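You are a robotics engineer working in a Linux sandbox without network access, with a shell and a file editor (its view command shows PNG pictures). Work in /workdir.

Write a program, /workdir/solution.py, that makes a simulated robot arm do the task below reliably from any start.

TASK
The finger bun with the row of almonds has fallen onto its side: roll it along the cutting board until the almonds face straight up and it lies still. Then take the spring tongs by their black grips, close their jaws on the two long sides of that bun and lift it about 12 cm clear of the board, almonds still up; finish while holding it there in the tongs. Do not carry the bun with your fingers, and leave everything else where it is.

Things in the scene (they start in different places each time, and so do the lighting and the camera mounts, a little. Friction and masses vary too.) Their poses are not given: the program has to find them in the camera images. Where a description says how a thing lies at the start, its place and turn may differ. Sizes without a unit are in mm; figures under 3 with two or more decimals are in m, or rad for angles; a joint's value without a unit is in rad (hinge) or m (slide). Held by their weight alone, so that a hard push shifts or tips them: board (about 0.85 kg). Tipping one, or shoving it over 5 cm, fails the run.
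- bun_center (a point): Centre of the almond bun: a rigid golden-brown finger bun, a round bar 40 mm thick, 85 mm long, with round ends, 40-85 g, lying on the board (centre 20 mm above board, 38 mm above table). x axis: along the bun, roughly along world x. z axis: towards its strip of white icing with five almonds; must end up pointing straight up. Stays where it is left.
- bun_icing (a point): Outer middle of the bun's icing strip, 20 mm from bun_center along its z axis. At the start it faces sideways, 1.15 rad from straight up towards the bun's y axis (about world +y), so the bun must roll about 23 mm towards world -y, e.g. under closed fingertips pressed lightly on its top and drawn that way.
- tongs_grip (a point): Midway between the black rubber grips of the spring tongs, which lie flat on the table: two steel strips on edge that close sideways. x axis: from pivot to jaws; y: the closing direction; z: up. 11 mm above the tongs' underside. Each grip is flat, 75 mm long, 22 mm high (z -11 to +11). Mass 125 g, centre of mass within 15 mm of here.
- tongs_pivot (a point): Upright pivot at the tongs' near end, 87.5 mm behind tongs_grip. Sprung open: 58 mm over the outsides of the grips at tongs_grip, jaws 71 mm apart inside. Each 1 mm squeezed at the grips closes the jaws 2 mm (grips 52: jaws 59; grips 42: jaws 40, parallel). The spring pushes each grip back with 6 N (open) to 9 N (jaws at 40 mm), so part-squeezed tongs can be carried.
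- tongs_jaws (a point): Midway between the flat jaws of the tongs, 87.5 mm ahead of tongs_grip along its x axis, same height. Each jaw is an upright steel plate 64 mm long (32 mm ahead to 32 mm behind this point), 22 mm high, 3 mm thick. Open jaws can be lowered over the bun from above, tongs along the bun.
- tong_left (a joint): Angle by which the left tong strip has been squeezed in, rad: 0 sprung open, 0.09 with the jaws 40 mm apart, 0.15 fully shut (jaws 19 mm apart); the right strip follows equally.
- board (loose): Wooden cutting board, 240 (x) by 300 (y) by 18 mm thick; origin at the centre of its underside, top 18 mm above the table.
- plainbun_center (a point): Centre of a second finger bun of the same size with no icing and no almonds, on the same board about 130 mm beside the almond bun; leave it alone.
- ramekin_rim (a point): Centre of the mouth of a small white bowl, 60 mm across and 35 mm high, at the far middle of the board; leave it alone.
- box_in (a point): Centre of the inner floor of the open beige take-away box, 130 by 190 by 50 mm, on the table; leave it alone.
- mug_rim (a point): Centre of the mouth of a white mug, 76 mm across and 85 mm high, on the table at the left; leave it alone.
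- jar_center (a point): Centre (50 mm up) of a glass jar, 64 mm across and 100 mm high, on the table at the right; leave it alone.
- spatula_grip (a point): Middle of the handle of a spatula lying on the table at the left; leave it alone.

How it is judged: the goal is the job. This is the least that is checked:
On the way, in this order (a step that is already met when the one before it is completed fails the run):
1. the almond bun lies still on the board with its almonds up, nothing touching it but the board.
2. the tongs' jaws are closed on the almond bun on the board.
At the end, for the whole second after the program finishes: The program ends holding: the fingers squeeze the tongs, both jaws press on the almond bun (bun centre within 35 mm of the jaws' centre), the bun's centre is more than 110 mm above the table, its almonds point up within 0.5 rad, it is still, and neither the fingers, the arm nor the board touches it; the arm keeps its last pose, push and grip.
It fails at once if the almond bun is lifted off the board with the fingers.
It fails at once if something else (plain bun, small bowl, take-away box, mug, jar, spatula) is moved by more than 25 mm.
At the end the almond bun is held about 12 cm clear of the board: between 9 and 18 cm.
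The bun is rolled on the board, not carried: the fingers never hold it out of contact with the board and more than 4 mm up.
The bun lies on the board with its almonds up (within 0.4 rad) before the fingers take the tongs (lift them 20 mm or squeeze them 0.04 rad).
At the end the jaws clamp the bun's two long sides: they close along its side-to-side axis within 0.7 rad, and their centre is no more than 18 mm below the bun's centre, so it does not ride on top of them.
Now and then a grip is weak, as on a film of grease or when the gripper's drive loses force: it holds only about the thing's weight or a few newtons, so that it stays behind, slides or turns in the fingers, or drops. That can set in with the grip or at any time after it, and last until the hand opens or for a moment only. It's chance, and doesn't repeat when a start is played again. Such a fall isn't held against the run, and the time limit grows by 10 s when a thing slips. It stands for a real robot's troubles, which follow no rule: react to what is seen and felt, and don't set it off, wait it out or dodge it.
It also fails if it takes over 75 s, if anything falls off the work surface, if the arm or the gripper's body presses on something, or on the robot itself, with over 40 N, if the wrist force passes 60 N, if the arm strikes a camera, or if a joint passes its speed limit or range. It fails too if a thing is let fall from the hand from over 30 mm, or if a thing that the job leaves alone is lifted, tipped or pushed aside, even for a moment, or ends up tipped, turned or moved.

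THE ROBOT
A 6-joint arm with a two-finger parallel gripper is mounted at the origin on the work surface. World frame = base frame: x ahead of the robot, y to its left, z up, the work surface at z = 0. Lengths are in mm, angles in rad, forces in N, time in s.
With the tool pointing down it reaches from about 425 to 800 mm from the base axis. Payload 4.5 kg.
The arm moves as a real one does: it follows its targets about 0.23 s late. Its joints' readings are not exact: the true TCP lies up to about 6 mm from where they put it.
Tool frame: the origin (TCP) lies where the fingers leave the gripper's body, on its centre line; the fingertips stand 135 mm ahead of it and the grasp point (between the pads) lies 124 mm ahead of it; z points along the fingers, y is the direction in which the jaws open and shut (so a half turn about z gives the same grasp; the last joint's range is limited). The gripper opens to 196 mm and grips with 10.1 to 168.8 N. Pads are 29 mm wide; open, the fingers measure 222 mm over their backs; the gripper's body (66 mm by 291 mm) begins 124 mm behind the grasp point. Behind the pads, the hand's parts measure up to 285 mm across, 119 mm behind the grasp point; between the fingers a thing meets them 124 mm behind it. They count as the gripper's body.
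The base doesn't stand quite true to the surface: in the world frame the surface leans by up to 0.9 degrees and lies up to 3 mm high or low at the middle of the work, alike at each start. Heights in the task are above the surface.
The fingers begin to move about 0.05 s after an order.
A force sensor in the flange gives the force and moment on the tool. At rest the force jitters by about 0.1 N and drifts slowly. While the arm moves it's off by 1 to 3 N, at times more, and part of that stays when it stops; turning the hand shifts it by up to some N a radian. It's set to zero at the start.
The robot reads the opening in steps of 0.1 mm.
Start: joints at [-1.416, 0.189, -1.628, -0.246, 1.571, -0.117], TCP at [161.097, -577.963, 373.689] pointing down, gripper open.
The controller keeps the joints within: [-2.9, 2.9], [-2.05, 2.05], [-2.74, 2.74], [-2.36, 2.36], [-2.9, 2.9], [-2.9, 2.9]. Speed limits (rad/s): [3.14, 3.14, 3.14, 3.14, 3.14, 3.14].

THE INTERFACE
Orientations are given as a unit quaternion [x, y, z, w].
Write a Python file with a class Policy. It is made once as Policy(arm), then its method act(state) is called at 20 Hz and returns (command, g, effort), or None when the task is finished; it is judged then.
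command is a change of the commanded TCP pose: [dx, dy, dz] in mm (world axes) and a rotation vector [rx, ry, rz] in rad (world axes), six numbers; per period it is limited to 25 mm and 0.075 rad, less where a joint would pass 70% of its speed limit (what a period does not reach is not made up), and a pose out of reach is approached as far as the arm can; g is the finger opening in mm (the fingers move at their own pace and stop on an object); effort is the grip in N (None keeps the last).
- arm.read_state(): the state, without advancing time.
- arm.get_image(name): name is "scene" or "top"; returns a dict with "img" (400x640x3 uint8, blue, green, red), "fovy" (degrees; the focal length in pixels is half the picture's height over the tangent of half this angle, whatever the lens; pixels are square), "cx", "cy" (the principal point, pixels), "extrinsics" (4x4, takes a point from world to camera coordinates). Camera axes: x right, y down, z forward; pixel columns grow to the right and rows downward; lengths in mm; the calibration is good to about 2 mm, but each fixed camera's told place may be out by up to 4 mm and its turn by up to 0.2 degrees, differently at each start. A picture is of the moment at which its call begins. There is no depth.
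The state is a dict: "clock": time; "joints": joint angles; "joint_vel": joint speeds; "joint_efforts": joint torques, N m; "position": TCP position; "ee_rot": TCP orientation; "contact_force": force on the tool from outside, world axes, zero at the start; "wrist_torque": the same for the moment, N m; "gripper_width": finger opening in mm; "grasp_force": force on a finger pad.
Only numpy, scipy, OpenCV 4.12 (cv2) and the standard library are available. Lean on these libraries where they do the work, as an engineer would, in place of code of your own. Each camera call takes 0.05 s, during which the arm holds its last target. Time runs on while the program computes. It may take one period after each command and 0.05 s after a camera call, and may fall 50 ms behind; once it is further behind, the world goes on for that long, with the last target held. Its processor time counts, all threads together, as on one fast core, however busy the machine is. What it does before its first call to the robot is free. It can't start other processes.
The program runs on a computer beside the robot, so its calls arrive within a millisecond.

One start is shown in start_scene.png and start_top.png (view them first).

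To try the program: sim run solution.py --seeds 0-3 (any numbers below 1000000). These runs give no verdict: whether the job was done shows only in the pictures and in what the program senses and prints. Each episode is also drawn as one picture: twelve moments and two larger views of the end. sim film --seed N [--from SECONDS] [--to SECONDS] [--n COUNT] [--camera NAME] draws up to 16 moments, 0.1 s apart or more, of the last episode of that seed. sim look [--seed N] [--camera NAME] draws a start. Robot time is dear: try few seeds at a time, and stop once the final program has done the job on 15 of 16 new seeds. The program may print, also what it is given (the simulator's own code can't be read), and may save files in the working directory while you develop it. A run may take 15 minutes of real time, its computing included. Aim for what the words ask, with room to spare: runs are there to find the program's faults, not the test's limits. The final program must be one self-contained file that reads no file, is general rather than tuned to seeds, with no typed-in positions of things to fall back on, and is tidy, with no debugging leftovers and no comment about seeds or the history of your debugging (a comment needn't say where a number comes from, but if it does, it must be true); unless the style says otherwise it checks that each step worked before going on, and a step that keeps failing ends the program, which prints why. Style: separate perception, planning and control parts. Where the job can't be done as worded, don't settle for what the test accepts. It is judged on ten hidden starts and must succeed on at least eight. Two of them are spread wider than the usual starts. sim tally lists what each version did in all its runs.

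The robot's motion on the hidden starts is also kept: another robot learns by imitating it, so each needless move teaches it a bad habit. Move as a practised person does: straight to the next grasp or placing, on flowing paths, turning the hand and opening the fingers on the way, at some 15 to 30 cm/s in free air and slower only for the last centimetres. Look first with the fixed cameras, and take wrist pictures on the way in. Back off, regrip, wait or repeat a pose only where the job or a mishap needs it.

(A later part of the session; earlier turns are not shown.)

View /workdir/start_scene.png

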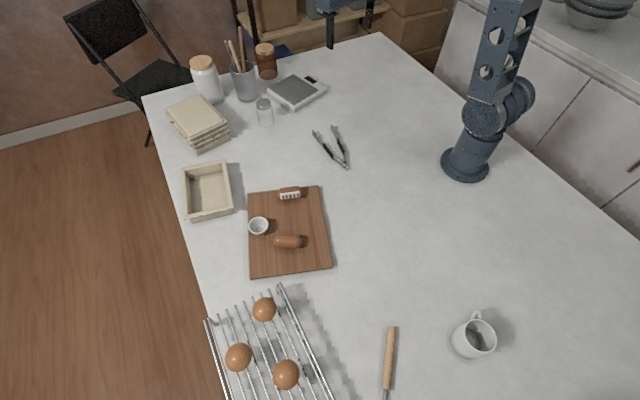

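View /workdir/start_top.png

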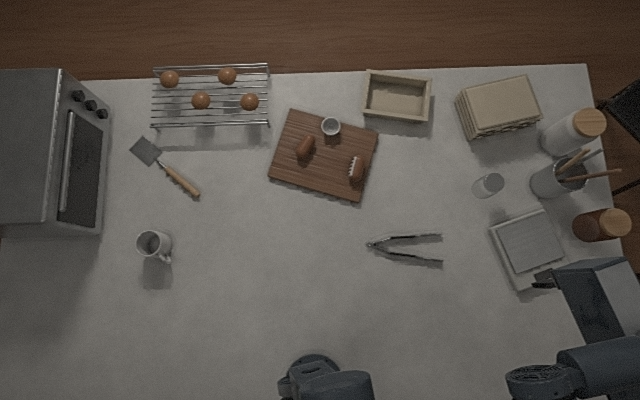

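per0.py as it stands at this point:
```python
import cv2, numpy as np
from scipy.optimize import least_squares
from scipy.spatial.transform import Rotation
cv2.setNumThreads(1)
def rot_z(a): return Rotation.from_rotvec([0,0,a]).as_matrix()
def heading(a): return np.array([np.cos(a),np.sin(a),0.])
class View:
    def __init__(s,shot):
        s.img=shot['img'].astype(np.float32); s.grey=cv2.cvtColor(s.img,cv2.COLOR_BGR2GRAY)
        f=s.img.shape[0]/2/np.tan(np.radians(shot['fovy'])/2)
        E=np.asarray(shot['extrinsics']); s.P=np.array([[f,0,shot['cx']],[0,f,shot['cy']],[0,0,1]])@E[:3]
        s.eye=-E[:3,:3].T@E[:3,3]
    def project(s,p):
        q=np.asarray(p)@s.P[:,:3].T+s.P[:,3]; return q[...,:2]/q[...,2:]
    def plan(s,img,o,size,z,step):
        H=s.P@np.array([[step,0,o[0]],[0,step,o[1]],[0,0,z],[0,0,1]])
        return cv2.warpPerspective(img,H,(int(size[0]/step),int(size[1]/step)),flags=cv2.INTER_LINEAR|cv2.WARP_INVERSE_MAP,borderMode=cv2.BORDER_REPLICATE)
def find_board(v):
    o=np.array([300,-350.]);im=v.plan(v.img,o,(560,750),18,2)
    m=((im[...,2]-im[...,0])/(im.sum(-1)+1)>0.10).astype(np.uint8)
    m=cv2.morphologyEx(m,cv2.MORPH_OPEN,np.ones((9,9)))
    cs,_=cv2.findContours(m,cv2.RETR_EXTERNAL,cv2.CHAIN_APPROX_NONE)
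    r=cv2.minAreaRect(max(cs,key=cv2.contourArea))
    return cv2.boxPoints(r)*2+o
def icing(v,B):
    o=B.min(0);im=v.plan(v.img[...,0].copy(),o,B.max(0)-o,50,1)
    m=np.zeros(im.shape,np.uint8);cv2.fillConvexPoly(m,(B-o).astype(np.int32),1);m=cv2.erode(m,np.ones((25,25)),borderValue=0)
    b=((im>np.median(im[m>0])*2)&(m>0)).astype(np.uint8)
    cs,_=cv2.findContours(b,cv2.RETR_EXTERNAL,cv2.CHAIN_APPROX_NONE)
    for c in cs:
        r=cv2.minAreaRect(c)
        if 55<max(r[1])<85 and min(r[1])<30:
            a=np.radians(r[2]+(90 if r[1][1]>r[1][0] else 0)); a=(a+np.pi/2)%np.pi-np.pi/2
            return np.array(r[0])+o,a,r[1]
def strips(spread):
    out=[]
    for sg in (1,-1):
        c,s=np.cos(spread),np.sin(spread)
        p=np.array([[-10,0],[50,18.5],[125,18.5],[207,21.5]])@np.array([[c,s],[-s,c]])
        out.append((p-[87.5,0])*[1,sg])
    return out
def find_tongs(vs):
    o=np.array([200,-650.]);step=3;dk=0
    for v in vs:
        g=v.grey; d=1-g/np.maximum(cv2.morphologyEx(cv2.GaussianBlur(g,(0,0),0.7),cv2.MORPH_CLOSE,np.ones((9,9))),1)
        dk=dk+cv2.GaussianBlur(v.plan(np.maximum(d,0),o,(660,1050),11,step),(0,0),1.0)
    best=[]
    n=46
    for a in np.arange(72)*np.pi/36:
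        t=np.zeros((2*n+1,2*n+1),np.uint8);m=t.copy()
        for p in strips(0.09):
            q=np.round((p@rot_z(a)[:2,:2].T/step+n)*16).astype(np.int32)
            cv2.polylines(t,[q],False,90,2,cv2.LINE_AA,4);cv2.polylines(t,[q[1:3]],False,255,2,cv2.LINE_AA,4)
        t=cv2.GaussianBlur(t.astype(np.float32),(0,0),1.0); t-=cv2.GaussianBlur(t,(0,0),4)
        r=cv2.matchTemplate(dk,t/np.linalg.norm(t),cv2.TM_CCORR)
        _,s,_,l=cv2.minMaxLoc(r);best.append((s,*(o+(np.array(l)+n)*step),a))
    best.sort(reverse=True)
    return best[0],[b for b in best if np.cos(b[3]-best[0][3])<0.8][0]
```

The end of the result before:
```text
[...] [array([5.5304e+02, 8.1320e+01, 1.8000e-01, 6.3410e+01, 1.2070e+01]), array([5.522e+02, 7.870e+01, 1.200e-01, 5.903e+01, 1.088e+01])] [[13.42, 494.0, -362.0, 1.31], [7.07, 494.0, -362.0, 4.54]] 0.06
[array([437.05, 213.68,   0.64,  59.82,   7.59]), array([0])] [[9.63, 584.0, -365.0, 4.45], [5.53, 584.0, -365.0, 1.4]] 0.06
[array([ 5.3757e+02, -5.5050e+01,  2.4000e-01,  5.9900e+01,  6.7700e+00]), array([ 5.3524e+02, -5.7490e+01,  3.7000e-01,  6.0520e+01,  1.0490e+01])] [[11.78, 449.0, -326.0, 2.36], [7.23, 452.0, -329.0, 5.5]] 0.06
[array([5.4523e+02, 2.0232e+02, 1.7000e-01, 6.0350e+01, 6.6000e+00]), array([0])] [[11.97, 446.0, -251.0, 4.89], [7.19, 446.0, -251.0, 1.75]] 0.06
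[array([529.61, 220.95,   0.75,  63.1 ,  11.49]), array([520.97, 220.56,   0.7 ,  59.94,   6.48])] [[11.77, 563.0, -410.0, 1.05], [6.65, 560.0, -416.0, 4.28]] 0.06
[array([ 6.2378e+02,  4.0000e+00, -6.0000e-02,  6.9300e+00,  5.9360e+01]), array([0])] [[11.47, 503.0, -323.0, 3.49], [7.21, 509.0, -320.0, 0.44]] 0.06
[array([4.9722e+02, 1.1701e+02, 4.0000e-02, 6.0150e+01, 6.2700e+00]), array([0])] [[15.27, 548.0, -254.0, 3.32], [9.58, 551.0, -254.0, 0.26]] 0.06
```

```bash
cd /workdir; cat per0.py > exp1.py; cat >> exp1.py <<'E'
import pickle,os
DT=0.05
def wrap(a): return (a+np.pi)%(2*np.pi)-np.pi
def ease(t):
    t=np.clip(t,0,1); return t*t*(3-2*t)
def Rof(yaw): return Rotation.from_rotvec([0,0,yaw])*Rotation.from_rotvec([np.pi,0,0])
class Policy:
    def __init__(s,arm):
        s.arm=arm; s.g=None; s.log=[]; s.shots=[]; s.w=196; s.eff=20; s.tag=''
    def snap(s,tag):
        d={'tag':tag,'st':s.arm.read_state()}
        for n in('top','scene'): d[n]=s.arm.get_image(n)
        s.shots.append(d); return [View(d[n]) for n in('top','scene')]
    def act(s,st):
        s.st=st
        if s.g is None:
            s.p=st['position'].copy(); s.R=Rotation.from_quat(st['ee_rot']); M=s.R.as_matrix()
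            s.c=np.r_[s.p-[0,0,135],np.arctan2(M[1,0],M[0,0])]; s.g=s.run()
        try: next(s.g)
        except StopIteration:
            pickle.dump((s.log,s.shots),open('data/e%d.pkl'%len(glob.glob('data/e*')),'wb')); return None
        R=Rof(s.c[3]); p=s.c[:3]+[0,0,135]
        cmd=np.r_[p-s.p,(R*s.R.inv()).as_rotvec()]; s.p,s.R=p,R
        s.log.append((s.tag,s.c.copy(),s.w,st))
        return cmd,s.w,s.eff
    def go(s,c,T,tag):
        s.tag=tag;a=s.c.copy();c=np.array(c,float);n=int(T/DT)
        for i in range(1,n+1):
            s.c=a+(c-a)*ease(i/n); yield
    def wait(s,T,tag): yield from s.go(s.c,T,tag)
    def run(s):
        vs=s.snap('start'); B=find_board(vs[0]); ic,a,_=icing(vs[0],B); T=find_tongs(vs)[0]
        y=heading(a+np.pi/2)[:2]; b=ic-y*15
        print(b,a,T)
        s.w=0
        p0=b-y*11.5
        yaw=a-np.pi/2 if a>0 else a+np.pi/2
        yield from s.go([*p0,90,yaw],3,'go')
        yield from s.go([*p0,68,yaw],.5,'go')
        yield from s.wait(.6,'pre'); s.snap('pre')
        f0=s.st['contact_force'].copy(); s.tag='touch'
        while s.st['contact_force'][2]-f0[2]<2 and s.c[2]>45:
            s.c[2]-=0.4; yield
        s.c[2]+=1.2
        yield from s.wait(.8,'hold'); s.snap('touch'); zt=s.st['position'][2]-135
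        s.tag='roll';n=40
        for i in range(1,n+10):
            s.c[:2]=p0-y*46*ease(i/n); s.c[2]+=np.clip(0.02*(s.st['contact_force'][2]-f0[2]-6),-.3,.3); yield
        s.snap('rolled')
        yield from s.go(s.c+[0,0,50,0],.7,'up')
        ty=yaw+wrap(2*(T[3]-yaw))/2; s.w=85
        yield from s.go([T[1],T[2],60,ty],2.2,'go'); vs=s.snap('after')
        ic,a,_=icing(vs[0],B); b=ic; print(ic,a,_)
        yield from s.go([T[1],T[2],zt-58+12,ty],.8,'go')
        yield from s.wait(.5,'pre');f0=s.st['contact_force'].copy(); s.tag='touch2'
        while s.st['contact_force'][2]-f0[2]<2 and s.c[2]>-15:
            s.c[2]-=0.4; yield
        z0=s.st['position'][2]-135; print('bun top',zt,'table',z0)
        yield from s.go([T[1],T[2],z0+2,ty],.3,'go');yield from s.wait(.3,'pre'); s.snap('around')
        s.w=52; s.eff=30
        yield from s.wait(1,'close'); s.snap('gripped')
        yield from s.go(s.c+[0,0,90,0],1,'up')
        fy=ty+wrap(a-T[3]); h=b-heading(a)[:2]*87.5
        yield from s.go([*h,zt+15,fy],3,'carry');yield from s.wait(.5,'pre'); s.snap('hover')
        yield from s.go([*h,zt-29,fy],1,'down');yield from s.wait(.5,'pre'); s.snap('low')
        s.w=20
        yield from s.wait(1,'close'); s.snap('closed')
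        yield from s.go(s.c+[0,0,120,0],1.3,'lift');yield from s.wait(.6,'end'); s.snap('end')
import glob
E
sim run exp1.py --seeds 2
cat > lg.py <<'E'
import pickle,sys,numpy as np
from scipy.spatial.transform import Rotation as R
np.set_printoptions(precision=2,suppress=True,linewidth=200)
log,shots=pickle.load(open(sys.argv[1],'rb'))
for i,(tag,c,w,st) in enumerate(log):
    if tag in sys.argv[2:] or i%8==0:
        M=R.from_quat(st['ee_rot']).as_matrix()
        print('%.2f'%st['clock'],tag,c,st['position']+135*M[:,2],'F',st['contact_force'],'w %.1f %.1f g %.1f'%(w,st['gripper_width'],st['grasp_force']),st['wrist_torque'])
E
python3 lg.py data/e0.pkl touch hold roll touch2 close
```

```text
seed 2: stopped at 11.30 s: the program stopped with an error, or used up its computing time (11.3 s)
  peaks (forces smoothed over 0.04 s; joint_speed as a share of its limit): {'wrist_N': 12.26, 'joint_speed': 0.28}
  printed:
    Traceback (most recent call last):
      File "/workdir/exp1.py", line 77, in act
        try: next(s.g)
             ~~~~^^^^^
      File "/workdir/exp1.py", line 111, in run
        ic,a,_=icing(vs[0],B); b=ic; print(ic,a,_)
        ^^^^^^
    TypeError: cannot unpack non-iterable NoneType object
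    [610.8980787 110.6182053] -0.21243197119818724 (10.705549240112305, np.float64(539.0), np.float64(-344.0), np.float64(6.19591884457987))
seed 2 drawn, picture: /workdir/pics/film_15_2.png
1 run
Traceback (most recent call last):
  File "/workdir/lg.py", line 4, in <module>
    log,shots=pickle.load(open(sys.argv[1],'rb'))
                          ~~~~^^^^^^^^^^^^^^^^^^
FileNotFoundError: [Errno 2] No such file or directory: 'data/e0.pkl'
```

View /workdir/pics/film_15_2.png

```bash
cd /workdir; sim film --seed 2 --from 4 --to 11.2 --n 9 --camera top
```

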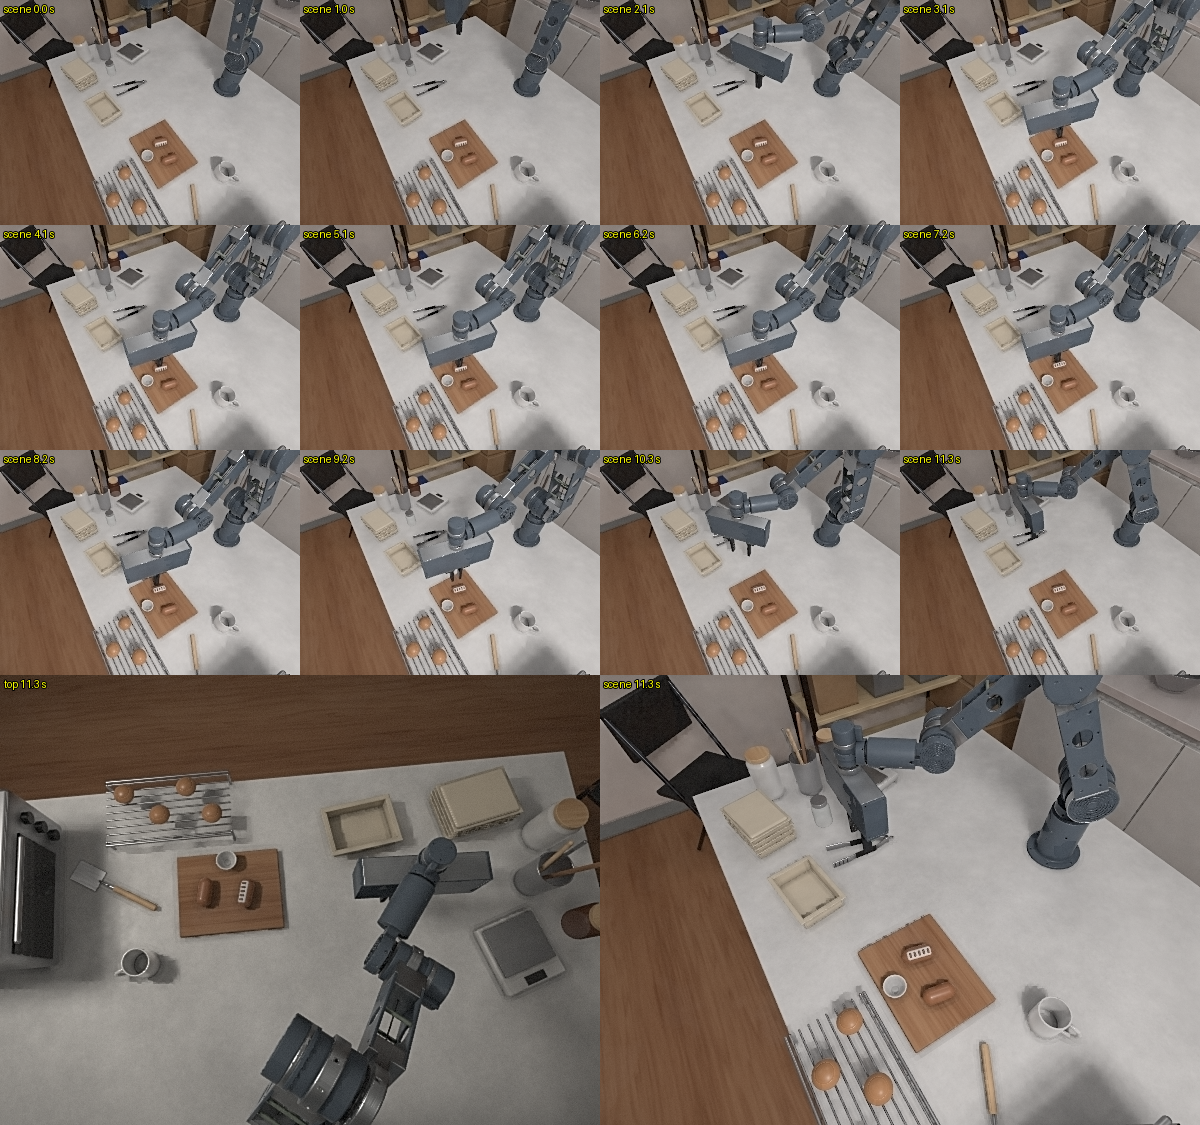

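```text
picture: /workdir/pics/part_0_2.png
```

```bash
cd /workdir; python3 - <<'E'
s=open('exp1.py').read()
s=s.replace("im[m>0])*2)&(m>0)).astype(np.uint8)","im[m>0])*1.8)&(m>0)).astype(np.uint8);b=cv2.morphologyEx(b,cv2.MORPH_CLOSE,np.ones((7,7)))")
s=s.replace("min(r[1])<30","min(r[1])<38").replace("except StopIteration:","except Exception as e:\n            print(repr(e))")
s=s.replace("ic,a,_=icing(vs[0],B); b=ic;","ic,a,_=icing(vs[0],B) or (b-23*y,a,None); b=ic;")
open('exp1.py','w').write(s)
E
sim run exp1.py --seeds 2;python3 lg.py data/e0.pkl touch hold roll touch2 close
```

```text
seed 2: ran (26.9 s)
  peaks (forces smoothed over 0.04 s; joint_speed as a share of its limit): {'wrist_N': 34.25, 'joint_speed': 0.28}
  printed:
    [610.84890673 110.60383763] -0.20846519275451403 (10.705549240112305, np.float64(539.0), np.float64(-344.0), np.float64(6.19591884457987))
    [610.67619324 102.76939392] -0.2573236792711624 (21.072044372558594, 65.0484848022461)
    bun top 64.80212469861536 table 4.564724287650876
    StopIteration()
seed 2 drawn, picture: /workdir/pics/film_16_2.png
1 run
0.00 go [ 161.48 -577.34  238.43   -1.3 ] [ 161.1  -577.84  238.55] F [0. 0. 0.] w 0.0 196.4 g 0.0 [-0.  0.  0.]
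0.50 go [ 188.29 -536.76  229.53   -1.14] [ 167.74 -567.99  236.7 ] F [-0.72 -1.67  0.06] w 0.0 128.5 g 0.0 [-0.09  0.07  0.02]
0.90 go [ 248.5  -445.6   209.54   -0.78] [ 207.51 -509.33  223.98] F [ 0.19 -1.74  0.4 ] w 0.0 39.7 g 0.0 [-0.07  0.05 -0.02]
1.30 go [ 329.39 -323.15  182.67   -0.3 ] [ 276.45 -407.32  201.67] F [ 0.06 -1.37 -0.42] w 0.0 0.5 g 0.0 [-0.05  0.03 -0.01]
1.70 go [ 418.23 -188.65  153.17    0.23] [ 361.31 -280.55  173.49] F [-0.33  1.02 -2.06] w 0.0 0.5 g 0.0 [ 0.    0.04 -0.02]
2.10 go [502.3  -61.38 125.26   0.73] [ 448.42 -147.98  144.8 ] F [-0.37  2.95 -1.17] w 0.0 0.5 g 0.0 [ 0.02 -0.01 -0.01]
2.50 go [568.87  39.41 103.15   1.13] [526.52 -28.19 119.16] F [-1.84  2.58 -0.31] w 0.0 0.5 g 0.0 [ 0.05 -0.05  0.02]
2.90 go [605.23  94.44  91.08   1.34] [583.2  59.8 100. ] F [-3.24  4.35 -0.91] w 0.0 0.5 g 0.0 [ 0.07 -0.06  0.02]
3.30 go [608.47  99.35  79.     1.36] [606.28  96.2   90.15] F [-2.47  2.    0.54] w 0.0 0.5 g 0.0 [ 0.05 -0.04  0.02]
3.70 pre [608.47  99.35  68.     1.36] [608.47  99.09  72.56] F [-2.93  1.88 -0.19] w 0.0 0.5 g 0.0 [ 0.01 -0.02  0.01]
4.10 pre [608.47  99.35  68.     1.36] [608.56  99.32  68.4 ] F [-2.65  2.04  0.41] w 0.0 0.5 g 0.0 [ 0.01 -0.02  0.02]
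4.15 touch [608.47  99.35  67.6    1.36] [608.54  99.34  68.35] F [-2.87  2.23  0.58] w 0.0 0.5 g 0.0 [-0.02 -0.01  0.02]
4.30 touch [608.47  99.35  67.2    1.36] [608.49  99.33  68.22] F [-2.64  2.    0.61] w 0.0 0.5 g 0.0 [-0.03 -0.03  0.02]
4.35 touch [608.47  99.35  66.8    1.36] [608.52  99.32  68.21] F [-2.7   2.21  0.68] w 0.0 0.5 g 0.0 [-0.02 -0.02  0.01]
4.40 touch [608.47  99.35  66.4    1.36] [608.55  99.35  68.1 ] F [-2.5   2.31  0.7 ] w 0.0 0.5 g 0.0 [-0.01 -0.03  0.02]
4.45 touch [608.47  99.35  66.     1.36] [608.53  99.36  67.89] F [-2.42  2.56  0.92] w 0.0 0.5 g 0.0 [-0.02 -0.02  0.02]
4.50 touch [608.47  99.35  65.6    1.36] [608.51  99.36  67.61] F [-2.66  2.9   0.94] w 0.0 0.5 g 0.0 [-0.02 -0.02  0.03]
4.55 touch [608.47  99.35  65.2    1.36] [608.48  99.36  67.29] F [-2.55  2.49  0.86] w 0.0 0.5 g 0.0 [-0.01 -0.03  0.03]
4.60 touch [608.47  99.35  64.8    1.36] [608.47  99.32  66.95] F [-2.52  2.48  0.91] w 0.0 0.5 g 0.0 [-0.01 -0.02  0.01]
4.65 touch [608.47  99.35  64.4    1.36] [608.47  99.34  66.59] F [-2.4   2.12  0.72] w 0.0 0.5 g 0.0 [-0.   -0.03  0.03]
4.70 touch [608.47  99.35  64.     1.36] [608.46  99.34  66.21] F [-2.64  2.02  0.87] w 0.0 0.5 g 0.0 [-0.01 -0.03  0.03]
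4.75 touch [608.47  99.35  63.6    1.36] [608.46  99.33  65.81] F [-2.53  2.41  0.45] w 0.0 0.5 g 0.0 [-0.01 -0.    0.02]
4.80 touch [608.47  99.35  63.2    1.36] [608.48  99.37  65.45] F [-2.34  2.39  0.29] w 0.0 0.5 g 0.0 [-0.01 -0.02  0.02]
4.85 touch [608.47  99.35  62.8    1.36] [608.45  99.36  65.03] F [-2.29  2.43  0.13] w 0.0 0.5 g 0.0 [-0.01 -0.01  0.01]
4.90 hold [608.47  99.35  64.     1.36] [608.67  99.4   64.87] F [-3.33  2.36  3.66] w 0.0 0.5 g 1.7 [0.05 0.18 0.02]
4.95 hold [608.47  99.35  64.     1.36] [608.94  99.5   64.82] F [-4.62  2.71  6.38] w 0.0 0.5 g 3.2 [0.14 0.52 0.03]
5.00 hold [608.47  99.35  64.     1.36] [609.14  99.56  64.8 ] F [-4.77  2.89  6.98] w 0.0 0.5 g 3.6 [0.15 0.58 0.04]
5.05 hold [608.47  99.35  64.     1.36] [609.19  99.6   64.8 ] F [-4.87  2.84  7.  ] w 0.0 0.5 g 3.4 [0.14 0.58 0.03]
5.10 hold [608.47  99.35  64.     1.36] [609.2   99.66  64.82] F [-4.55  2.77  6.87] w 0.0 0.5 g 3.4 [0.14 0.57 0.03]
5.15 hold [608.47  99.35  64.     1.36] [609.17  99.63  64.77] F [-4.68  2.75  6.85] w 0.0 0.5 g 3.4 [0.16 0.56 0.05]
5.20 hold [608.47  99.35  64.     1.36] [609.2   99.63  64.8 ] F [-4.61  3.06  6.74] w 0.0 0.5 g 3.4 [0.15 0.55 0.03]
5.25 hold [608.47  99.35  64.     1.36] [609.2   99.64  64.82] F [-4.64  2.86  6.93] w 0.0 0.5 g 3.4 [0.15 0.55 0.04]
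5.30 hold [608.47  99.35  64.     1.36] [609.2   99.61  64.83] F [-4.6   2.9   6.79] w 0.0 0.5 g 3.4 [0.14 0.53 0.04]
5.35 hold [608.47  99.35  64.     1.36] [609.18  99.63  64.82] F [-4.64  2.89  7.01] w 0.0 0.5 g 3.4 [0.15 0.55 0.03]
5.40 hold [608.47  99.35  64.     1.36] [609.2   99.62  64.8 ] F [-4.63  2.76  6.9 ] w 0.0 0.5 g 3.4 [0.16 0.54 0.03]
5.45 hold [608.47  99.35  64.     1.36] [609.19  99.62  64.81] F [-4.41  2.69  6.87] w 0.0 0.5 g 3.4 [0.14 0.54 0.04]
5.50 hold [608.47  99.35  64.     1.36] [609.19  99.62  64.8 ] F [-4.68  2.75  6.82] w 0.0 0.5 g 3.4 [0.15 0.54 0.03]
5.55 hold [608.47  99.35  64.     1.36] [609.19  99.65  64.8 ] F [-4.58  2.64  6.8 ] w 0.0 0.5 g 3.4 [0.16 0.56 0.03]
5.60 hold [608.47  99.35  64.     1.36] [609.19  99.62  64.8 ] F [-4.58  2.86  6.84] w 0.0 0.5 g 3.4 [0.14 0.54 0.03]
5.65 hold [608.47  99.35  64.     1.36] [609.18  99.65  64.82] F [-4.56  2.89  6.69] w 0.0 0.5 g 3.4 [0.14 0.54 0.03]
5.70 roll [608.45  99.27  64.01   1.36] [609.18  99.64  64.8 ] F [-4.53  2.76  7.05] w 0.0 0.5 g 3.4 [0.16 0.56 0.04]
5.85 roll [608.4   99.03  64.02   1.36] [609.19  99.64  64.82] F [-4.66  2.62  6.9 ] w 0.0 0.5 g 3.4 [0.14 0.55 0.04]
5.90 roll [608.32  98.63  64.02   1.36] [609.2   99.63  64.82] F [-4.68  2.95  6.94] w 0.0 0.5 g 3.4 [0.17 0.55 0.04]
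5.95 roll [608.2   98.09  64.03   1.36] [609.18  99.64  64.79] F [-4.76  2.91  6.92] w 0.0 0.5 g 3.4 [0.15 0.55 0.03]
6.00 roll [608.06  97.42  64.04   1.36] [609.18  99.63  64.8 ] F [-4.53  2.86  6.86] w 0.0 0.5 g 3.4 [0.15 0.54 0.04]
6.05 roll [607.89  96.62  64.07   1.36] [609.15  99.62  64.8 ] F [-4.83  2.95  8.18] w 0.0 0.5 g 3.9 [0.16 0.49 0.04]
6.10 roll [607.7   95.7   64.12   1.36] [609.12  99.63  64.77] F [-4.45  3.32  9.29] w 0.0 0.5 g 4.6 [0.22 0.51 0.03]
6.15 roll [607.48  94.67  64.22   1.36] [609.13  99.53  64.74] F [-5.23  3.7  11.4 ] w 0.0 0.5 g 5.6 [0.31 0.72 0.03]
6.20 roll [607.24  93.54  64.33   1.36] [609.11  99.15  64.71] F [-5.27  3.75 11.99] w 0.0 0.5 g 6.0 [0.37 0.85 0.02]
6.25 roll [606.98  92.32  64.44   1.36] [608.98  98.65  64.75] F [-5.57  3.15 12.05] w 0.0 0.5 g 6.0 [0.38 0.89 0.04]
6.30 roll [606.7   91.01  64.54   1.36] [608.79  97.98  64.74] F [-5.17  2.98 11.54] w 0.0 0.5 g 5.9 [0.39 0.9  0.03]
6.35 roll [606.41  89.63  64.63   1.36] [608.56  97.11  64.73] F [-5.79  3.74 11.39] w 0.0 0.5 g 5.7 [0.37 0.86 0.04]
6.40 roll [606.11  88.18  64.72   1.36] [608.27  96.16  64.71] F [-6.16  3.2  10.85] w 0.0 0.5 g 5.5 [0.38 0.86 0.03]
6.45 roll [605.79  86.67  64.8    1.36] [608.    95.1   64.73] F [-5.94  3.43 10.82] w 0.0 0.5 g 5.3 [0.36 0.84 0.03]
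6.50 roll [605.46  85.11  64.87   1.36] [607.69  93.92  64.74] F [-6.31  2.98  9.78] w 0.0 0.5 g 5.1 [0.37 0.83 0.04]
6.55 roll [605.12  83.51  64.92   1.36] [607.34  92.64  64.74] F [-5.52  3.32  9.5 ] w 0.0 0.5 g 4.9 [0.36 0.81 0.04]
6.60 roll [604.77  81.88  64.97   1.36] [607.01  91.31  64.75] F [-6.4   2.93  9.07] w 0.0 0.5 g 4.7 [0.35 0.84 0.04]
6.65 roll [604.42  80.21  65.     1.36] [606.63  89.89  64.72] F [-5.45  3.19  7.95] w 0.0 0.5 g 4.2 [0.3  0.65 0.05]
6.70 roll [604.07  78.54  65.02   1.36] [606.27  88.45  64.72] F [-4.96  3.36  7.75] w 0.0 0.5 g 4.2 [0.33 0.71 0.05]
6.75 roll [603.71  76.85  65.05   1.36] [605.92  86.95  64.76] F [-4.6   3.64  7.99] w 0.0 0.5 g 4.1 [0.33 0.73 0.07]
6.80 roll [603.35  75.16  65.06   1.36] [605.55  85.35  64.74] F [-3.8   3.22  6.74] w 0.0 0.5 g 3.6 [0.26 0.53 0.06]
6.85 roll [603.    73.49  65.07   1.36] [605.16  83.76  64.69] F [-4.31  2.93  7.09] w 0.0 0.5 g 3.4 [0.23 0.52 0.04]
6.90 roll [602.65  71.83  65.06   1.36] [604.75  82.07  64.65] F [-4.85  2.89  6.32] w 0.0 0.5 g 3.1 [0.18 0.49 0.06]
6.95 roll [602.3   70.19  65.04   1.36] [604.33  80.42  64.61] F [-4.43  2.93  5.55] w 0.0 0.5 g 2.7 [0.12 0.41 0.05]
7.00 roll [601.96  68.59  65.     1.36] [603.88  78.73  64.48] F [-3.68  2.33  4.52] w 0.0 0.5 g 2.2 [0.07 0.28 0.04]
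7.05 roll [601.63  67.03  64.91   1.36] [603.42  77.02  64.41] F [-3.22  2.65  2.18] w 0.0 0.5 g 0.7 [0.04 0.08 0.02]
7.10 roll [601.31  65.52  64.8    1.36] [602.75  75.25  64.12] F [-3.51  2.38  1.12] w 0.0 0.5 g 0.6 [0.01 0.06 0.02]
7.15 roll [601.01  64.07  64.69   1.36] [602.27  73.47  64.05] F [-2.63  2.72  1.03] w 0.0 0.5 g 0.3 [0.01 0.06 0.03]
7.20 roll [600.71  62.69  64.56   1.36] [601.95  71.65  64.1 ] F [-3.4   2.44  0.12] w 0.0 0.5 g 0.0 [-0.01 -0.02  0.02]
7.25 roll [600.44  61.38  64.43   1.36] [601.67  69.89  64.22] F [-3.56  2.2   0.11] w 0.0 0.5 g 0.0 [-0.02 -0.02  0.02]
7.30 roll [600.18  60.16  64.31   1.36] [601.47  68.15  64.35] F [-2.75  2.21  0.29] w 0.0 0.5 g 0.0 [-0.01 -0.02  0.01]
7.35 roll [599.94  59.03  64.17   1.36] [601.22  66.52  64.41] F [-3.42  3.   -0.23] w 0.0 0.5 g 0.0 [-0.02 -0.01  0.03]
7.40 roll [599.72  58.    64.04   1.36] [600.96  65.04  64.43] F [-2.97  2.75 -0.09] w 0.0 0.5 g 0.0 [-0.03 -0.02  0.03]
7.45 roll [599.53  57.08  63.9    1.36] [600.74  63.56  64.42] F [-2.86  2.27 -0.19] w 0.0 0.5 g 0.0 [-0.02 -0.03  0.03]
7.50 roll [599.36  56.28  63.77   1.36] [600.52  62.18  64.41] F [-2.95  2.46 -0.22] w 0.0 0.5 g 0.0 [-0.04 -0.02  0.03]
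7.55 roll [599.22  55.61  63.64   1.36] [600.28  60.94  64.33] F [-2.99  2.07  0.15] w 0.0 0.5 g 0.0 [-0.02 -0.01  0.02]
7.60 roll [599.1   55.07  63.51   1.36] [600.04  59.76  64.22] F [-2.78  2.22  0.32] w 0.0 0.5 g 0.0 [-0.01 -0.01  0.02]
7.65 roll [599.02  54.68  63.38   1.36] [599.83  58.7   64.14] F [-3.14  1.99 -0.18] w 0.0 0.5 g 0.0 [-0.02 -0.01  0.01]
7.70 roll [598.97  54.43  63.23   1.36] [599.64  57.78  64.02] F [-2.82  2.39 -0.58] w 0.0 0.5 g 0.0 [-0.02  0.    0.02]
7.75 roll [598.95  54.35  63.09   1.36] [599.47  56.96  63.88] F [-2.83  2.27 -0.68] w 0.0 0.5 g 0.0 [-0.02 -0.    0.04]
7.80 roll [598.95  54.35  62.95   1.36] [599.34  56.27  63.78] F [-3.16  2.49 -0.2 ] w 0.0 0.5 g 0.0 [-0.03 -0.01  0.03]
7.85 roll [598.95  54.35  62.82   1.36] [599.26  55.7   63.69] F [-3.23  2.24 -0.3 ] w 0.0 0.5 g 0.0 [-0.   -0.01  0.02]
7.90 roll [598.95  54.35  62.68   1.36] [599.14  55.27  63.55] F [-3.41  2.08 -0.39] w 0.0 0.5 g 0.0 [-0.   -0.02  0.01]
7.95 roll [598.95  54.35  62.54   1.36] [599.11  54.93  63.48] F [-3.1   2.15 -0.05] w 0.0 0.5 g 0.0 [-0.01 -0.02  0.02]
8.00 roll [598.95  54.35  62.41   1.36] [599.07  54.76  63.39] F [-2.7   2.08  0.06] w 0.0 0.5 g 0.0 [-0.02 -0.01  0.02]
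8.05 roll [598.95  54.35  62.28   1.36] [599.09  54.61  63.4 ] F [-2.7   2.34  0.07] w 0.0 0.5 g 0.0 [-0.01 -0.02 -0.  ]
8.10 roll [598.95  54.35  62.16   1.36] [599.11  54.56  63.39] F [-2.69  2.23  0.45] w 0.0 0.5 g 0.0 [-0.02 -0.01  0.02]
8.15 roll [598.95  54.35  62.03   1.36] [599.18  54.48  63.43] F [-2.6   2.34  0.19] w 0.0 0.5 g 0.0 [ 0.01 -0.01  0.03]
8.20 roll [598.95  54.35  61.91   1.36] [599.21  54.43  63.42] F [-2.65  2.43  0.23] w 0.0 0.5 g 0.0 [-0.01 -0.    0.02]
8.40 up [598.95  54.35  65.09   1.36] [599.16  54.39  62.88] F [-2.65  2.46  0.02] w 0.0 0.5 g 0.0 [ 0.   -0.02  0.01]
8.80 up [598.95  54.35 105.15   1.36] [598.73  54.37  78.16] F [-2.35  1.76  0.15] w 0.0 0.5 g 0.0 [ 0.01 -0.02  0.02]
9.20 go [596.8   40.09 110.05   1.31] [599.04  53.45 108.87] F [-2.74  2.96 -0.44] w 85.0 24.6 g 0.0 [0.08 0.   0.04]
9.60 go [586.34 -29.42 100.99   1.06] [593.92  19.35 107.33] F [-1.97  1.9  -0.7 ] w 85.0 84.7 g 0.0 [ 0.08 -0.02  0.01]
10.00 go [ 571.02 -131.25   87.72    0.69] [582.5  -62.65  97.92] F [-3.25  3.62  1.8 ] w 85.0 84.9 g 0.0 [ 0.03 -0.03  0.02]
10.40 go [ 555.15 -236.68   73.98    0.3 ] [ 566.21 -166.91   83.8 ] F [-2.1   2.62 -0.61] w 85.0 84.9 g 0.0 [-0.02 -0.02 -0.01]
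10.80 go [ 543.07 -316.96   63.52    0.01] [ 551.04 -265.66   71.06] F [-1.11  1.59  0.58] w 85.0 84.9 g 0.0 [-0.09  0.02 -0.  ]
11.20 go [ 539.   -344.     59.54   -0.09] [ 541.1  -330.21   62.74] F [-0.36  1.63  0.57] w 85.0 84.9 g 0.0 [-0.13  0.   -0.02]
11.70 go [ 539.   -344.     35.56   -0.09] [ 539.58 -344.19   53.55] F [-0.18  1.88  0.7 ] w 85.0 84.9 g 0.0 [-0.02 -0.01 -0.01]
12.10 pre [ 539.   -344.     18.8    -0.09] [ 538.91 -344.11   27.17] F [-0.38  2.28 -0.77] w 85.0 84.9 g 0.0 [-0.03 -0.   -0.01]
12.50 pre [ 539.   -344.     18.8    -0.09] [ 539.09 -344.13   19.4 ] F [-0.01  1.46 -0.1 ] w 85.0 84.9 g 0.0 [-0.01  0.01  0.  ]
12.60 touch2 [ 539.   -344.     18.4    -0.09] [ 539.1  -344.11   19.2 ] F [-0.25  1.58 -0.11] w 85.0 84.9 g 0.0 [-0.    0.   -0.01]
12.65 touch2 [ 539.   -344.     18.     -0.09] [ 539.1  -344.1    19.13] F [-0.28  1.68  0.16] w 85.0 84.9 g 0.0 [-0.01  0.01 -0.01]
12.70 touch2 [ 539.   -344.     17.6    -0.09] [ 539.1  -344.11   19.08] F [-0.11  1.37  0.48] w 85.0 84.9 g 0.0 [-0.02 -0.01 -0.01]
12.75 touch2 [ 539.   -344.     17.2    -0.09] [ 539.12 -344.1    18.95] F [-0.01  1.83  0.24] w 85.0 84.9 g 0.0 [ 0.  0. -0.]
12.80 touch2 [ 539.   -344.     16.8    -0.09] [ 539.07 -344.12   18.73] F [-0.11  2.    0.18] w 85.0 84.9 g 0.0 [-0.   -0.01 -0.01]
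12.85 touch2 [ 539.   -344.     16.4    -0.09] [ 539.06 -344.12   18.45] F [-0.52  1.92  0.65] w 85.0 84.9 g 0.0 [-0.02 -0.   -0.01]
12.90 touch2 [ 539.   -344.     16.     -0.09] [ 539.07 -344.1    18.15] F [-0.46  1.91  0.14] w 85.0 84.9 g 0.0 [-0.02 -0.01 -0.03]
12.95 touch2 [ 539.   -344.     15.6    -0.09] [ 539.07 -344.06   17.78] F [-0.06  1.43  0.3 ] w 85.0 84.9 g 0.0 [-0.    0.01 -0.01]
13.00 touch2 [ 539.   -344.     15.2    -0.09] [ 539.06 -344.06   17.41] F [-0.16  1.67  0.11] w 85.0 84.9 g 0.0 [-0.01  0.01  0.01]
13.05 touch2 [ 539.   -344.     14.8    -0.09] [ 539.03 -344.08   17.03] F [-0.    2.17  0.07] w 85.0 84.9 g 0.0 [-0.02 -0.    0.01]
13.10 touch2 [ 539.   -344.     14.4    -0.09] [ 539.04 -344.06   16.61] F [-0.04  1.96  0.28] w 85.0 84.9 g 0.0 [-0.01  0.   -0.01]
13.15 touch2 [ 539.   -344.     14.     -0.09] [ 539.04 -344.07   16.25] F [-0.11  1.76  0.32] w 85.0 84.9 g 0.0 [-0.01  0.   -0.02]
13.20 touch2 [ 539.   -344.     13.6    -0.09] [ 539.06 -344.07   15.87] F [-0.43  1.81  0.03] w 85.0 84.9 g 0.0 [-0.01 -0.   -0.01]
13.25 touch2 [ 539.   -344.     13.2    -0.09] [ 539.03 -344.09   15.46] F [-0.59  2.18  0.56] w 85.0 84.9 g 0.0 [-0.01 -0.02 -0.02]
13.30 touch2 [ 539.   -344.     12.8    -0.09] [ 539.04 -344.06   15.07] F [-0.58  2.19  0.42] w 85.0 84.9 g 0.0 [-0.02  0.   -0.02]
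13.35 touch2 [ 539.   -344.     12.4    -0.09] [ 539.02 -344.05   14.64] F [-0.32  1.8  -0.19] w 85.0 84.9 g 0.0 [-0.01 -0.01  0.  ]
13.40 touch2 [ 539.   -344.     12.     -0.09] [ 539.06 -344.07   14.26] F [-0.34  1.57  0.42] w 85.0 84.9 g 0.0 [-0.01  0.02 -0.01]
13.45 touch2 [ 539.   -344.     11.6    -0.09] [ 539.06 -344.07   13.87] F [-0.79  1.58  0.23] w 85.0 84.9 g 0.0 [-0.01 -0.   -0.02]
13.50 touch2 [ 539.   -344.     11.2    -0.09] [ 539.04 -344.07   13.49] F [-0.41  1.79  0.31] w 85.0 84.9 g 0.0 [ 0.   -0.01 -0.01]
13.55 touch2 [ 539.   -344.     10.8    -0.09] [ 539.03 -344.09   13.09] F [-0.67  1.93  0.08] w 85.0 84.9 g 0.0 [-0.02  0.02 -0.01]
13.60 touch2 [ 539.   -344.     10.4    -0.09] [ 539.05 -344.05   12.68] F [-0.61  1.7   0.16] w 85.0 84.9 g 0.0 [-0.    0.02 -0.02]
13.65 touch2 [ 539.   -344.     10.     -0.09] [ 539.08 -344.1    12.33] F [0.04 2.14 0.27] w 85.0 84.9 g 0.0 [-0.01  0.    0.  ]
13.70 touch2 [ 539.   -344.      9.6    -0.09] [ 539.05 -344.03   11.87] F [ 0.    1.78 -0.12] w 85.0 84.9 g 0.0 [-0.01 -0.   -0.02]
13.75 touch2 [ 539.   -344.      9.2    -0.09] [ 539.04 -344.06   11.48] F [-0.04  2.06 -0.14] w 85.0 84.9 g 0.0 [-0.    0.   -0.02]
13.80 touch2 [ 539.   -344.      8.8    -0.09] [ 539.03 -344.07   11.07] F [ 0.07  1.82 -0.19] w 85.0 84.9 g 0.0 [-0.01 -0.01  0.  ]
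13.85 touch2 [ 539.   -344.      8.4    -0.09] [ 539.07 -344.06   10.7 ] F [ 0.11  1.54 -0.12] w 85.0 84.9 g 0.0 [-0.01  0.   -0.  ]
13.90 touch2 [ 539.   -344.      8.     -0.09] [ 539.06 -344.08   10.3 ] F [0.34 2.04 0.06] w 85.0 84.9 g 0.0 [ 0.01 -0.    0.01]
13.95 touch2 [ 539.   -344.      7.6    -0.09] [ 539.05 -344.09    9.88] F [ 0.01  2.   -0.14] w 85.0 84.9 g 0.0 [-0.02 -0.   -0.  ]
14.00 touch2 [ 539.   -344.      7.2    -0.09] [ 539.05 -344.07    9.46] F [-0.24  1.77 -0.32] w 85.0 84.9 g 0.0 [ 0.   -0.01 -0.01]
14.05 touch2 [ 539.   -344.      6.8    -0.09] [ 539.06 -344.08    9.08] F [ 0.08  2.13 -0.02] w 85.0 84.9 g 0.0 [ 0.   -0.01 -0.01]
14.10 touch2 [ 539.   -344.      6.4    -0.09] [ 539.03 -344.07    8.67] F [ 0.22  1.92 -0.04] w 85.0 84.9 g 0.0 [-0.01  0.01 -0.  ]
14.15 touch2 [ 539.   -344.      6.     -0.09] [ 539.05 -344.06    8.26] F [0.22 2.08 0.09] w 85.0 84.9 g 0.0 [-0.02  0.01 -0.01]
14.20 touch2 [ 539.   -344.      5.6    -0.09] [ 539.07 -344.09    7.88] F [0.   1.91 0.07] w 85.0 84.9 g 0.0 [-0.03  0.   -0.01]
14.25 touch2 [ 539.   -344.      5.2    -0.09] [ 539.05 -344.05    7.48] F [ 0.16  2.1  -0.06] w 85.0 84.9 g 0.0 [-0.01 -0.   -0.01]
14.30 touch2 [ 539.   -344.      4.8    -0.09] [ 539.06 -344.07    7.08] F [0.13 2.45 0.08] w 85.0 84.9 g 0.0 [ 0. -0. -0.]
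14.35 touch2 [ 539.   -344.      4.4    -0.09] [ 539.06 -344.1     6.71] F [-0.23  2.06 -0.01] w 85.0 84.9 g 0.0 [-0.01 -0.   -0.01]
14.40 touch2 [ 539.   -344.      4.     -0.09] [ 539.06 -344.08    6.28] F [-0.01  1.95  0.06] w 85.0 84.9 g 0.0 [-0.01  0.   -0.02]
14.45 touch2 [ 539.   -344.      3.6    -0.09] [ 539.04 -344.06    5.87] F [-0.09  2.16  0.08] w 85.0 84.9 g 0.0 [-0.02 -0.01 -0.02]
14.50 touch2 [ 539.   -344.      3.2    -0.09] [ 539.04 -344.09    5.48] F [-0.13  1.78  0.01] w 85.0 84.9 g 0.0 [-0. -0. -0.]
14.55 touch2 [ 539.   -344.      2.8    -0.09] [ 539.05 -344.06    5.06] F [-0.41  2.18 -0.1 ] w 85.0 84.9 g 0.0 [-0.    0.01 -0.  ]
14.60 touch2 [ 539.   -344.      2.4    -0.09] [ 539.06 -344.07    4.69] F [-0.35  2.51  1.07] w 85.0 84.9 g 0.6 [ 0.05  0.02 -0.03]
14.90 pre [ 539.   -344.      6.56   -0.09] [ 539.2  -344.15    4.56] F [-14.44   9.86  22.45] w 85.0 85.1 g 11.2 [3.28 3.9  0.78]
15.15 close [ 539.   -344.      6.56   -0.09] [ 538.4  -343.53    4.73] F [-0.77  2.55  0.06] w 52.0 84.9 g 0.0 [-0.    0.   -0.01]
15.30 close [ 539.   -344.      6.56   -0.09] [ 538.67 -343.79    5.72] F [-0.28  2.35  0.02] w 52.0 84.9 g 0.0 [-0.01 -0.01 -0.02]
15.35 close [ 539.   -344.      6.56   -0.09] [ 538.74 -343.82    5.93] F [-0.45  2.41 -0.13] w 52.0 80.1 g 0.0 [-0.02  0.   -0.01]
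15.40 close [ 539.   -344.      6.56   -0.09] [ 538.84 -343.93    6.16] F [-0.02  1.72  0.27] w 52.0 71.3 g 0.1 [-0.13 -0.02  0.01]
15.45 close [ 539.   -344.      6.56   -0.09] [ 538.92 -343.99    6.34] F [-1.07  1.93  1.41] w 52.0 61.0 g 3.4 [0.37 0.2  0.08]
15.50 close [ 539.   -344.      6.56   -0.09] [ 538.87 -343.91    6.3 ] F [ 0.11  2.9  -0.1 ] w 52.0 55.2 g 5.6 [ 0.01 -0.05 -0.03]
15.55 close [ 539.   -344.      6.56   -0.09] [ 538.88 -343.92    6.38] F [-0.03  2.43 -0.46] w 52.0 53.2 g 5.9 [-0.02  0.   -0.01]
15.60 close [ 539.   -344.      6.56   -0.09] [ 538.88 -343.89    6.37] F [-0.42  2.2  -0.65] w 52.0 52.5 g 5.9 [-0.03  0.   -0.02]
15.65 close [ 539.   -344.      6.56   -0.09] [ 538.87 -343.93    6.42] F [-0.16  2.48 -0.7 ] w 52.0 52.3 g 6.0 [-0.02 -0.01 -0.01]
15.70 close [ 539.   -344.      6.56   -0.09] [ 538.9  -343.93    6.47] F [-0.15  2.35 -0.62] w 52.0 52.2 g 6.0 [-0.02  0.02 -0.02]
15.75 close [ 539.   -344.      6.56   -0.09] [ 538.91 -343.96    6.51] F [-0.51  2.43 -0.7 ] w 52.0 52.2 g 6.0 [-0.01  0.   -0.02]
15.80 close [ 539.   -344.      6.56   -0.09] [ 538.95 -343.96    6.52] F [-0.25  2.52 -0.64] w 52.0 52.2 g 6.0 [ 0.01  0.02 -0.02]
15.85 close [ 539.   -344.      6.56   -0.09] [ 538.94 -343.97    6.56] F [-0.51  2.49 -0.65] w 52.0 52.2 g 6.0 [-0.02 -0.01 -0.02]
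15.90 close [ 539.   -344.      6.56   -0.09] [ 538.99 -344.      6.59] F [-0.26  2.71 -0.82] w 52.0 52.2 g 6.0 [-0.02  0.01 -0.02]
15.95 close [ 539.   -344.      6.56   -0.09] [ 538.97 -344.      6.58] F [-0.37  2.46 -0.77] w 52.0 52.2 g 6.0 [-0.   -0.01 -0.02]
16.00 close [ 539.   -344.      6.56   -0.09] [ 539.02 -344.04    6.66] F [-0.53  2.56 -0.84] w 52.0 52.2 g 6.0 [-0.01  0.    0.  ]
16.05 close [ 539.   -344.      6.56   -0.09] [ 539.02 -344.05    6.67] F [-0.48  2.56 -0.66] w 52.0 52.2 g 6.0 [-0.    0.01 -0.02]
16.10 close [ 539.   -344.      6.56   -0.09] [ 539.02 -344.02    6.66] F [-0.42  2.55 -0.66] w 52.0 52.2 g 6.0 [-0.02 -0.   -0.03]
16.15 close [ 539.   -344.      6.56   -0.09] [ 539.03 -344.03    6.66] F [-0.34  2.52 -0.7 ] w 52.0 52.2 g 6.0 [-0.03 -0.02 -0.02]
16.20 close [ 539.   -344.      6.56   -0.09] [ 539.03 -344.04    6.69] F [-0.45  2.64 -0.57] w 52.0 52.2 g 6.0 [-0.01  0.01 -0.02]
16.70 up [ 539.   -344.     38.24   -0.09] [ 538.88 -343.96   13.58] F [-0.77  1.88 -2.15] w 52.0 52.2 g 6.0 [-0.01 -0.01 -0.02]
17.10 up [ 539.   -344.     87.2    -0.09] [ 539.44 -344.39   56.55] F [ 0.25  3.6  -1.65] w 52.0 52.2 g 6.0 [-0.02 -0.01 -0.  ]
17.50 carry [ 538.84 -338.02   96.35   -0.09] [ 539.25 -344.23   92.69] F [ 0.2   1.37 -1.38] w 52.0 52.2 g 6.0 [-0.03 -0.   -0.  ]
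17.90 carry [ 537.65 -295.22   94.82   -0.1 ] [ 538.5  -325.94   95.8 ] F [-0.65  0.79 -1.13] w 52.0 52.2 g 6.0 [-0.1  -0.04 -0.01]
18.30 carry [ 535.64 -222.4    92.22   -0.13] [ 537.47 -272.16   94.18] F [-0.39  1.93 -0.81] w 52.0 52.2 g 6.0 [-0.05 -0.02 -0.02]
18.70 carry [ 533.17 -132.9    89.02   -0.16] [ 535.61 -193.01   91.41] F [-0.2   1.07 -0.41] w 52.0 52.2 g 6.0 [-0.05 -0.02 -0.02]
19.10 carry [530.61 -40.06  85.7   -0.2 ] [ 533.18 -101.66   88.13] F [ 0.27  1.28 -1.39] w 52.0 52.2 g 6.0 [ 0.01 -0.02 -0.  ]
19.50 carry [528.33  42.76  82.74  -0.23] [530.54 -11.5   84.93] F [ 0.38  1.64 -1.82] w 52.0 52.2 g 6.0 [ 0.01 -0.01 -0.01]
19.90 carry [526.69 102.25  80.62  -0.25] [527.59  64.35  82.67] F [-1.37  2.92 -1.63] w 52.0 52.2 g 6.0 [ 0.06 -0.02 -0.02]
20.30 carry [526.06 125.04  79.8   -0.26] [526.51 112.35  80.76] F [-0.09  1.9  -1.29] w 52.0 52.2 g 6.0 [ 0.07 -0.01 -0.02]
20.70 pre [526.06 125.04  79.8   -0.26] [526.22 124.29  80.06] F [ 0.19  1.89 -1.51] w 52.0 52.2 g 6.0 [ 0.01 -0.02 -0.01]
21.20 down [526.06 125.04  70.3   -0.26] [526.42 124.92  79.1 ] F [-0.57  1.6  -0.69] w 52.0 52.2 g 6.0 [-0.   -0.04 -0.02]
21.60 down [526.06 125.04  45.31  -0.26] [526.23 124.92  61.77] F [-0.56  1.48 -0.9 ] w 52.0 52.2 g 6.0 [-0.   -0.01 -0.02]
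22.00 pre [526.06 125.04  35.8   -0.26] [526.05 124.92  40.33] F [ 0.48  1.16 -1.62] w 52.0 52.2 g 6.0 [-0.02 -0.02 -0.01]
22.40 pre [526.06 125.04  35.8   -0.26] [526.17 124.92  36.19] F [-0.    1.7  -0.89] w 52.0 52.2 g 6.0 [-0.    0.01 -0.  ]
22.45 close [526.06 125.04  35.8   -0.26] [526.21 124.94  36.17] F [-0.02  1.86 -0.89] w 20.0 52.2 g 6.0 [-0.03  0.    0.  ]
22.60 close [526.06 125.04  35.8   -0.26] [526.16 124.92  36.03] F [-0.16  1.47 -1.13] w 20.0 52.2 g 6.0 [-0.03  0.   -0.01]
22.65 close [526.06 125.04  35.8   -0.26] [526.11 124.88  35.96] F [-0.18  1.55 -0.97] w 20.0 47.4 g 7.4 [-0.01 -0.   -0.02]
22.70 close [526.06 125.04  35.8   -0.26] [526.12 124.95  35.98] F [ 0.05  1.55 -0.55] w 20.0 41.9 g 29.4 [-0.06 -0.02 -0.06]
22.75 close [526.06 125.04  35.8   -0.26] [526.12 124.93  35.97] F [ 0.02  1.7  -0.75] w 20.0 41.9 g 29.5 [ 0.02 -0.02 -0.  ]
22.80 close [526.06 125.04  35.8   -0.26] [526.12 124.94  35.97] F [-0.14  1.53 -0.75] w 20.0 41.9 g 29.5 [ 0.04 -0.01 -0.  ]
22.85 close [526.06 125.04  35.8   -0.26] [526.17 124.96  36.02] F [-0.01  1.65 -0.79] w 20.0 41.9 g 29.5 [ 0.03 -0.01  0.  ]
22.90 close [526.06 125.04  35.8   -0.26] [526.12 124.95  35.98] F [-0.17  1.75 -0.72] w 20.0 41.9 g 29.5 [ 0.03 -0.03 -0.  ]
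22.95 close [526.06 125.04  35.8   -0.26] [526.19 124.95  36.04] F [ 0.12  1.9  -0.74] w 20.0 41.9 g 29.5 [0.05 0.01 0.01]
23.00 close [526.06 125.04  35.8   -0.26] [526.14 124.96  36.  ] F [-0.19  1.68 -0.62] w 20.0 41.9 g 29.5 [ 0.05 -0.03  0.  ]
23.05 close [526.06 125.04  35.8   -0.26] [526.15 124.93  36.01] F [-0.24  1.79 -0.61] w 20.0 41.9 g 29.5 [ 0.04 -0.02  0.02]
23.10 close [526.06 125.04  35.8   -0.26] [526.14 124.96  36.  ] F [ 0.01  1.88 -0.79] w 20.0 41.9 g 29.5 [ 0.04 -0.03  0.01]
23.15 close [526.06 125.04  35.8   -0.26] [526.13 124.95  36.  ] F [-0.13  1.65 -0.67] w 20.0 41.9 g 29.5 [ 0.05 -0.02  0.01]
23.20 close [526.06 125.04  35.8   -0.26] [526.16 124.95  36.01] F [-0.05  1.89 -0.62] w 20.0 41.9 g 29.5 [ 0.03 -0.02  0.01]
23.25 close [526.06 125.04  35.8   -0.26] [526.14 124.95  35.99] F [ 0.12  1.87 -0.46] w 20.0 41.9 g 29.5 [ 0.03 -0.03  0.02]
23.30 close [526.06 125.04  35.8   -0.26] [526.15 124.97  35.98] F [ 0.18  1.74 -0.54] w 20.0 41.9 g 29.5 [ 0.02 -0.1   0.01]
23.35 close [526.06 125.04  35.8   -0.26] [526.11 124.92  35.92] F [ 0.17  1.73 -0.48] w 20.0 41.9 g 29.5 [ 0.02 -0.11 -0.  ]
23.40 close [526.06 125.04  35.8   -0.26] [526.11 124.93  35.9 ] F [ 0.18  1.92 -0.55] w 20.0 41.9 g 29.5 [ 0.02 -0.12  0.01]
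23.45 close [526.06 125.04  35.8   -0.26] [526.09 124.94  35.9 ] F [ 0.11  1.72 -0.53] w 20.0 41.9 g 29.5 [ 0.02 -0.11  0.01]
23.50 close [526.06 125.04  35.8   -0.26] [526.14 124.95  35.94] F [-0.05  1.76 -0.3 ] w 20.0 41.9 g 29.5 [ 0.   -0.13  0.01]
23.80 lift [526.06 125.04  43.45  -0.26] [526.1  124.92  35.91] F [ 0.37  1.75 -0.2 ] w 20.0 41.9 g 29.5 [ 0.02 -0.15 -0.  ]
24.20 lift [526.06 125.04  88.89  -0.26] [525.89 124.94  56.87] F [ 0.19  1.09 -1.68] w 20.0 41.9 g 29.5 [ 0.01  0.03 -0.  ]
24.60 lift [526.06 125.04 139.58  -0.26] [526.41 124.97 106.59] F [ 0.3   1.79 -1.87] w 20.0 41.9 g 29.5 [ 0.    0.04 -0.03]
25.00 end [526.06 125.04 155.8   -0.26] [526.31 124.96 147.91] F [ 0.22  2.77 -1.55] w 20.0 41.9 g 29.5 [ 0.02  0.02 -0.02]
25.40 end [526.06 125.04 155.8   -0.26] [526.   124.93 155.45] F [-0.09  1.84 -2.44] w 20.0 41.9 g 29.5 [ 0.03  0.03 -0.01]
```

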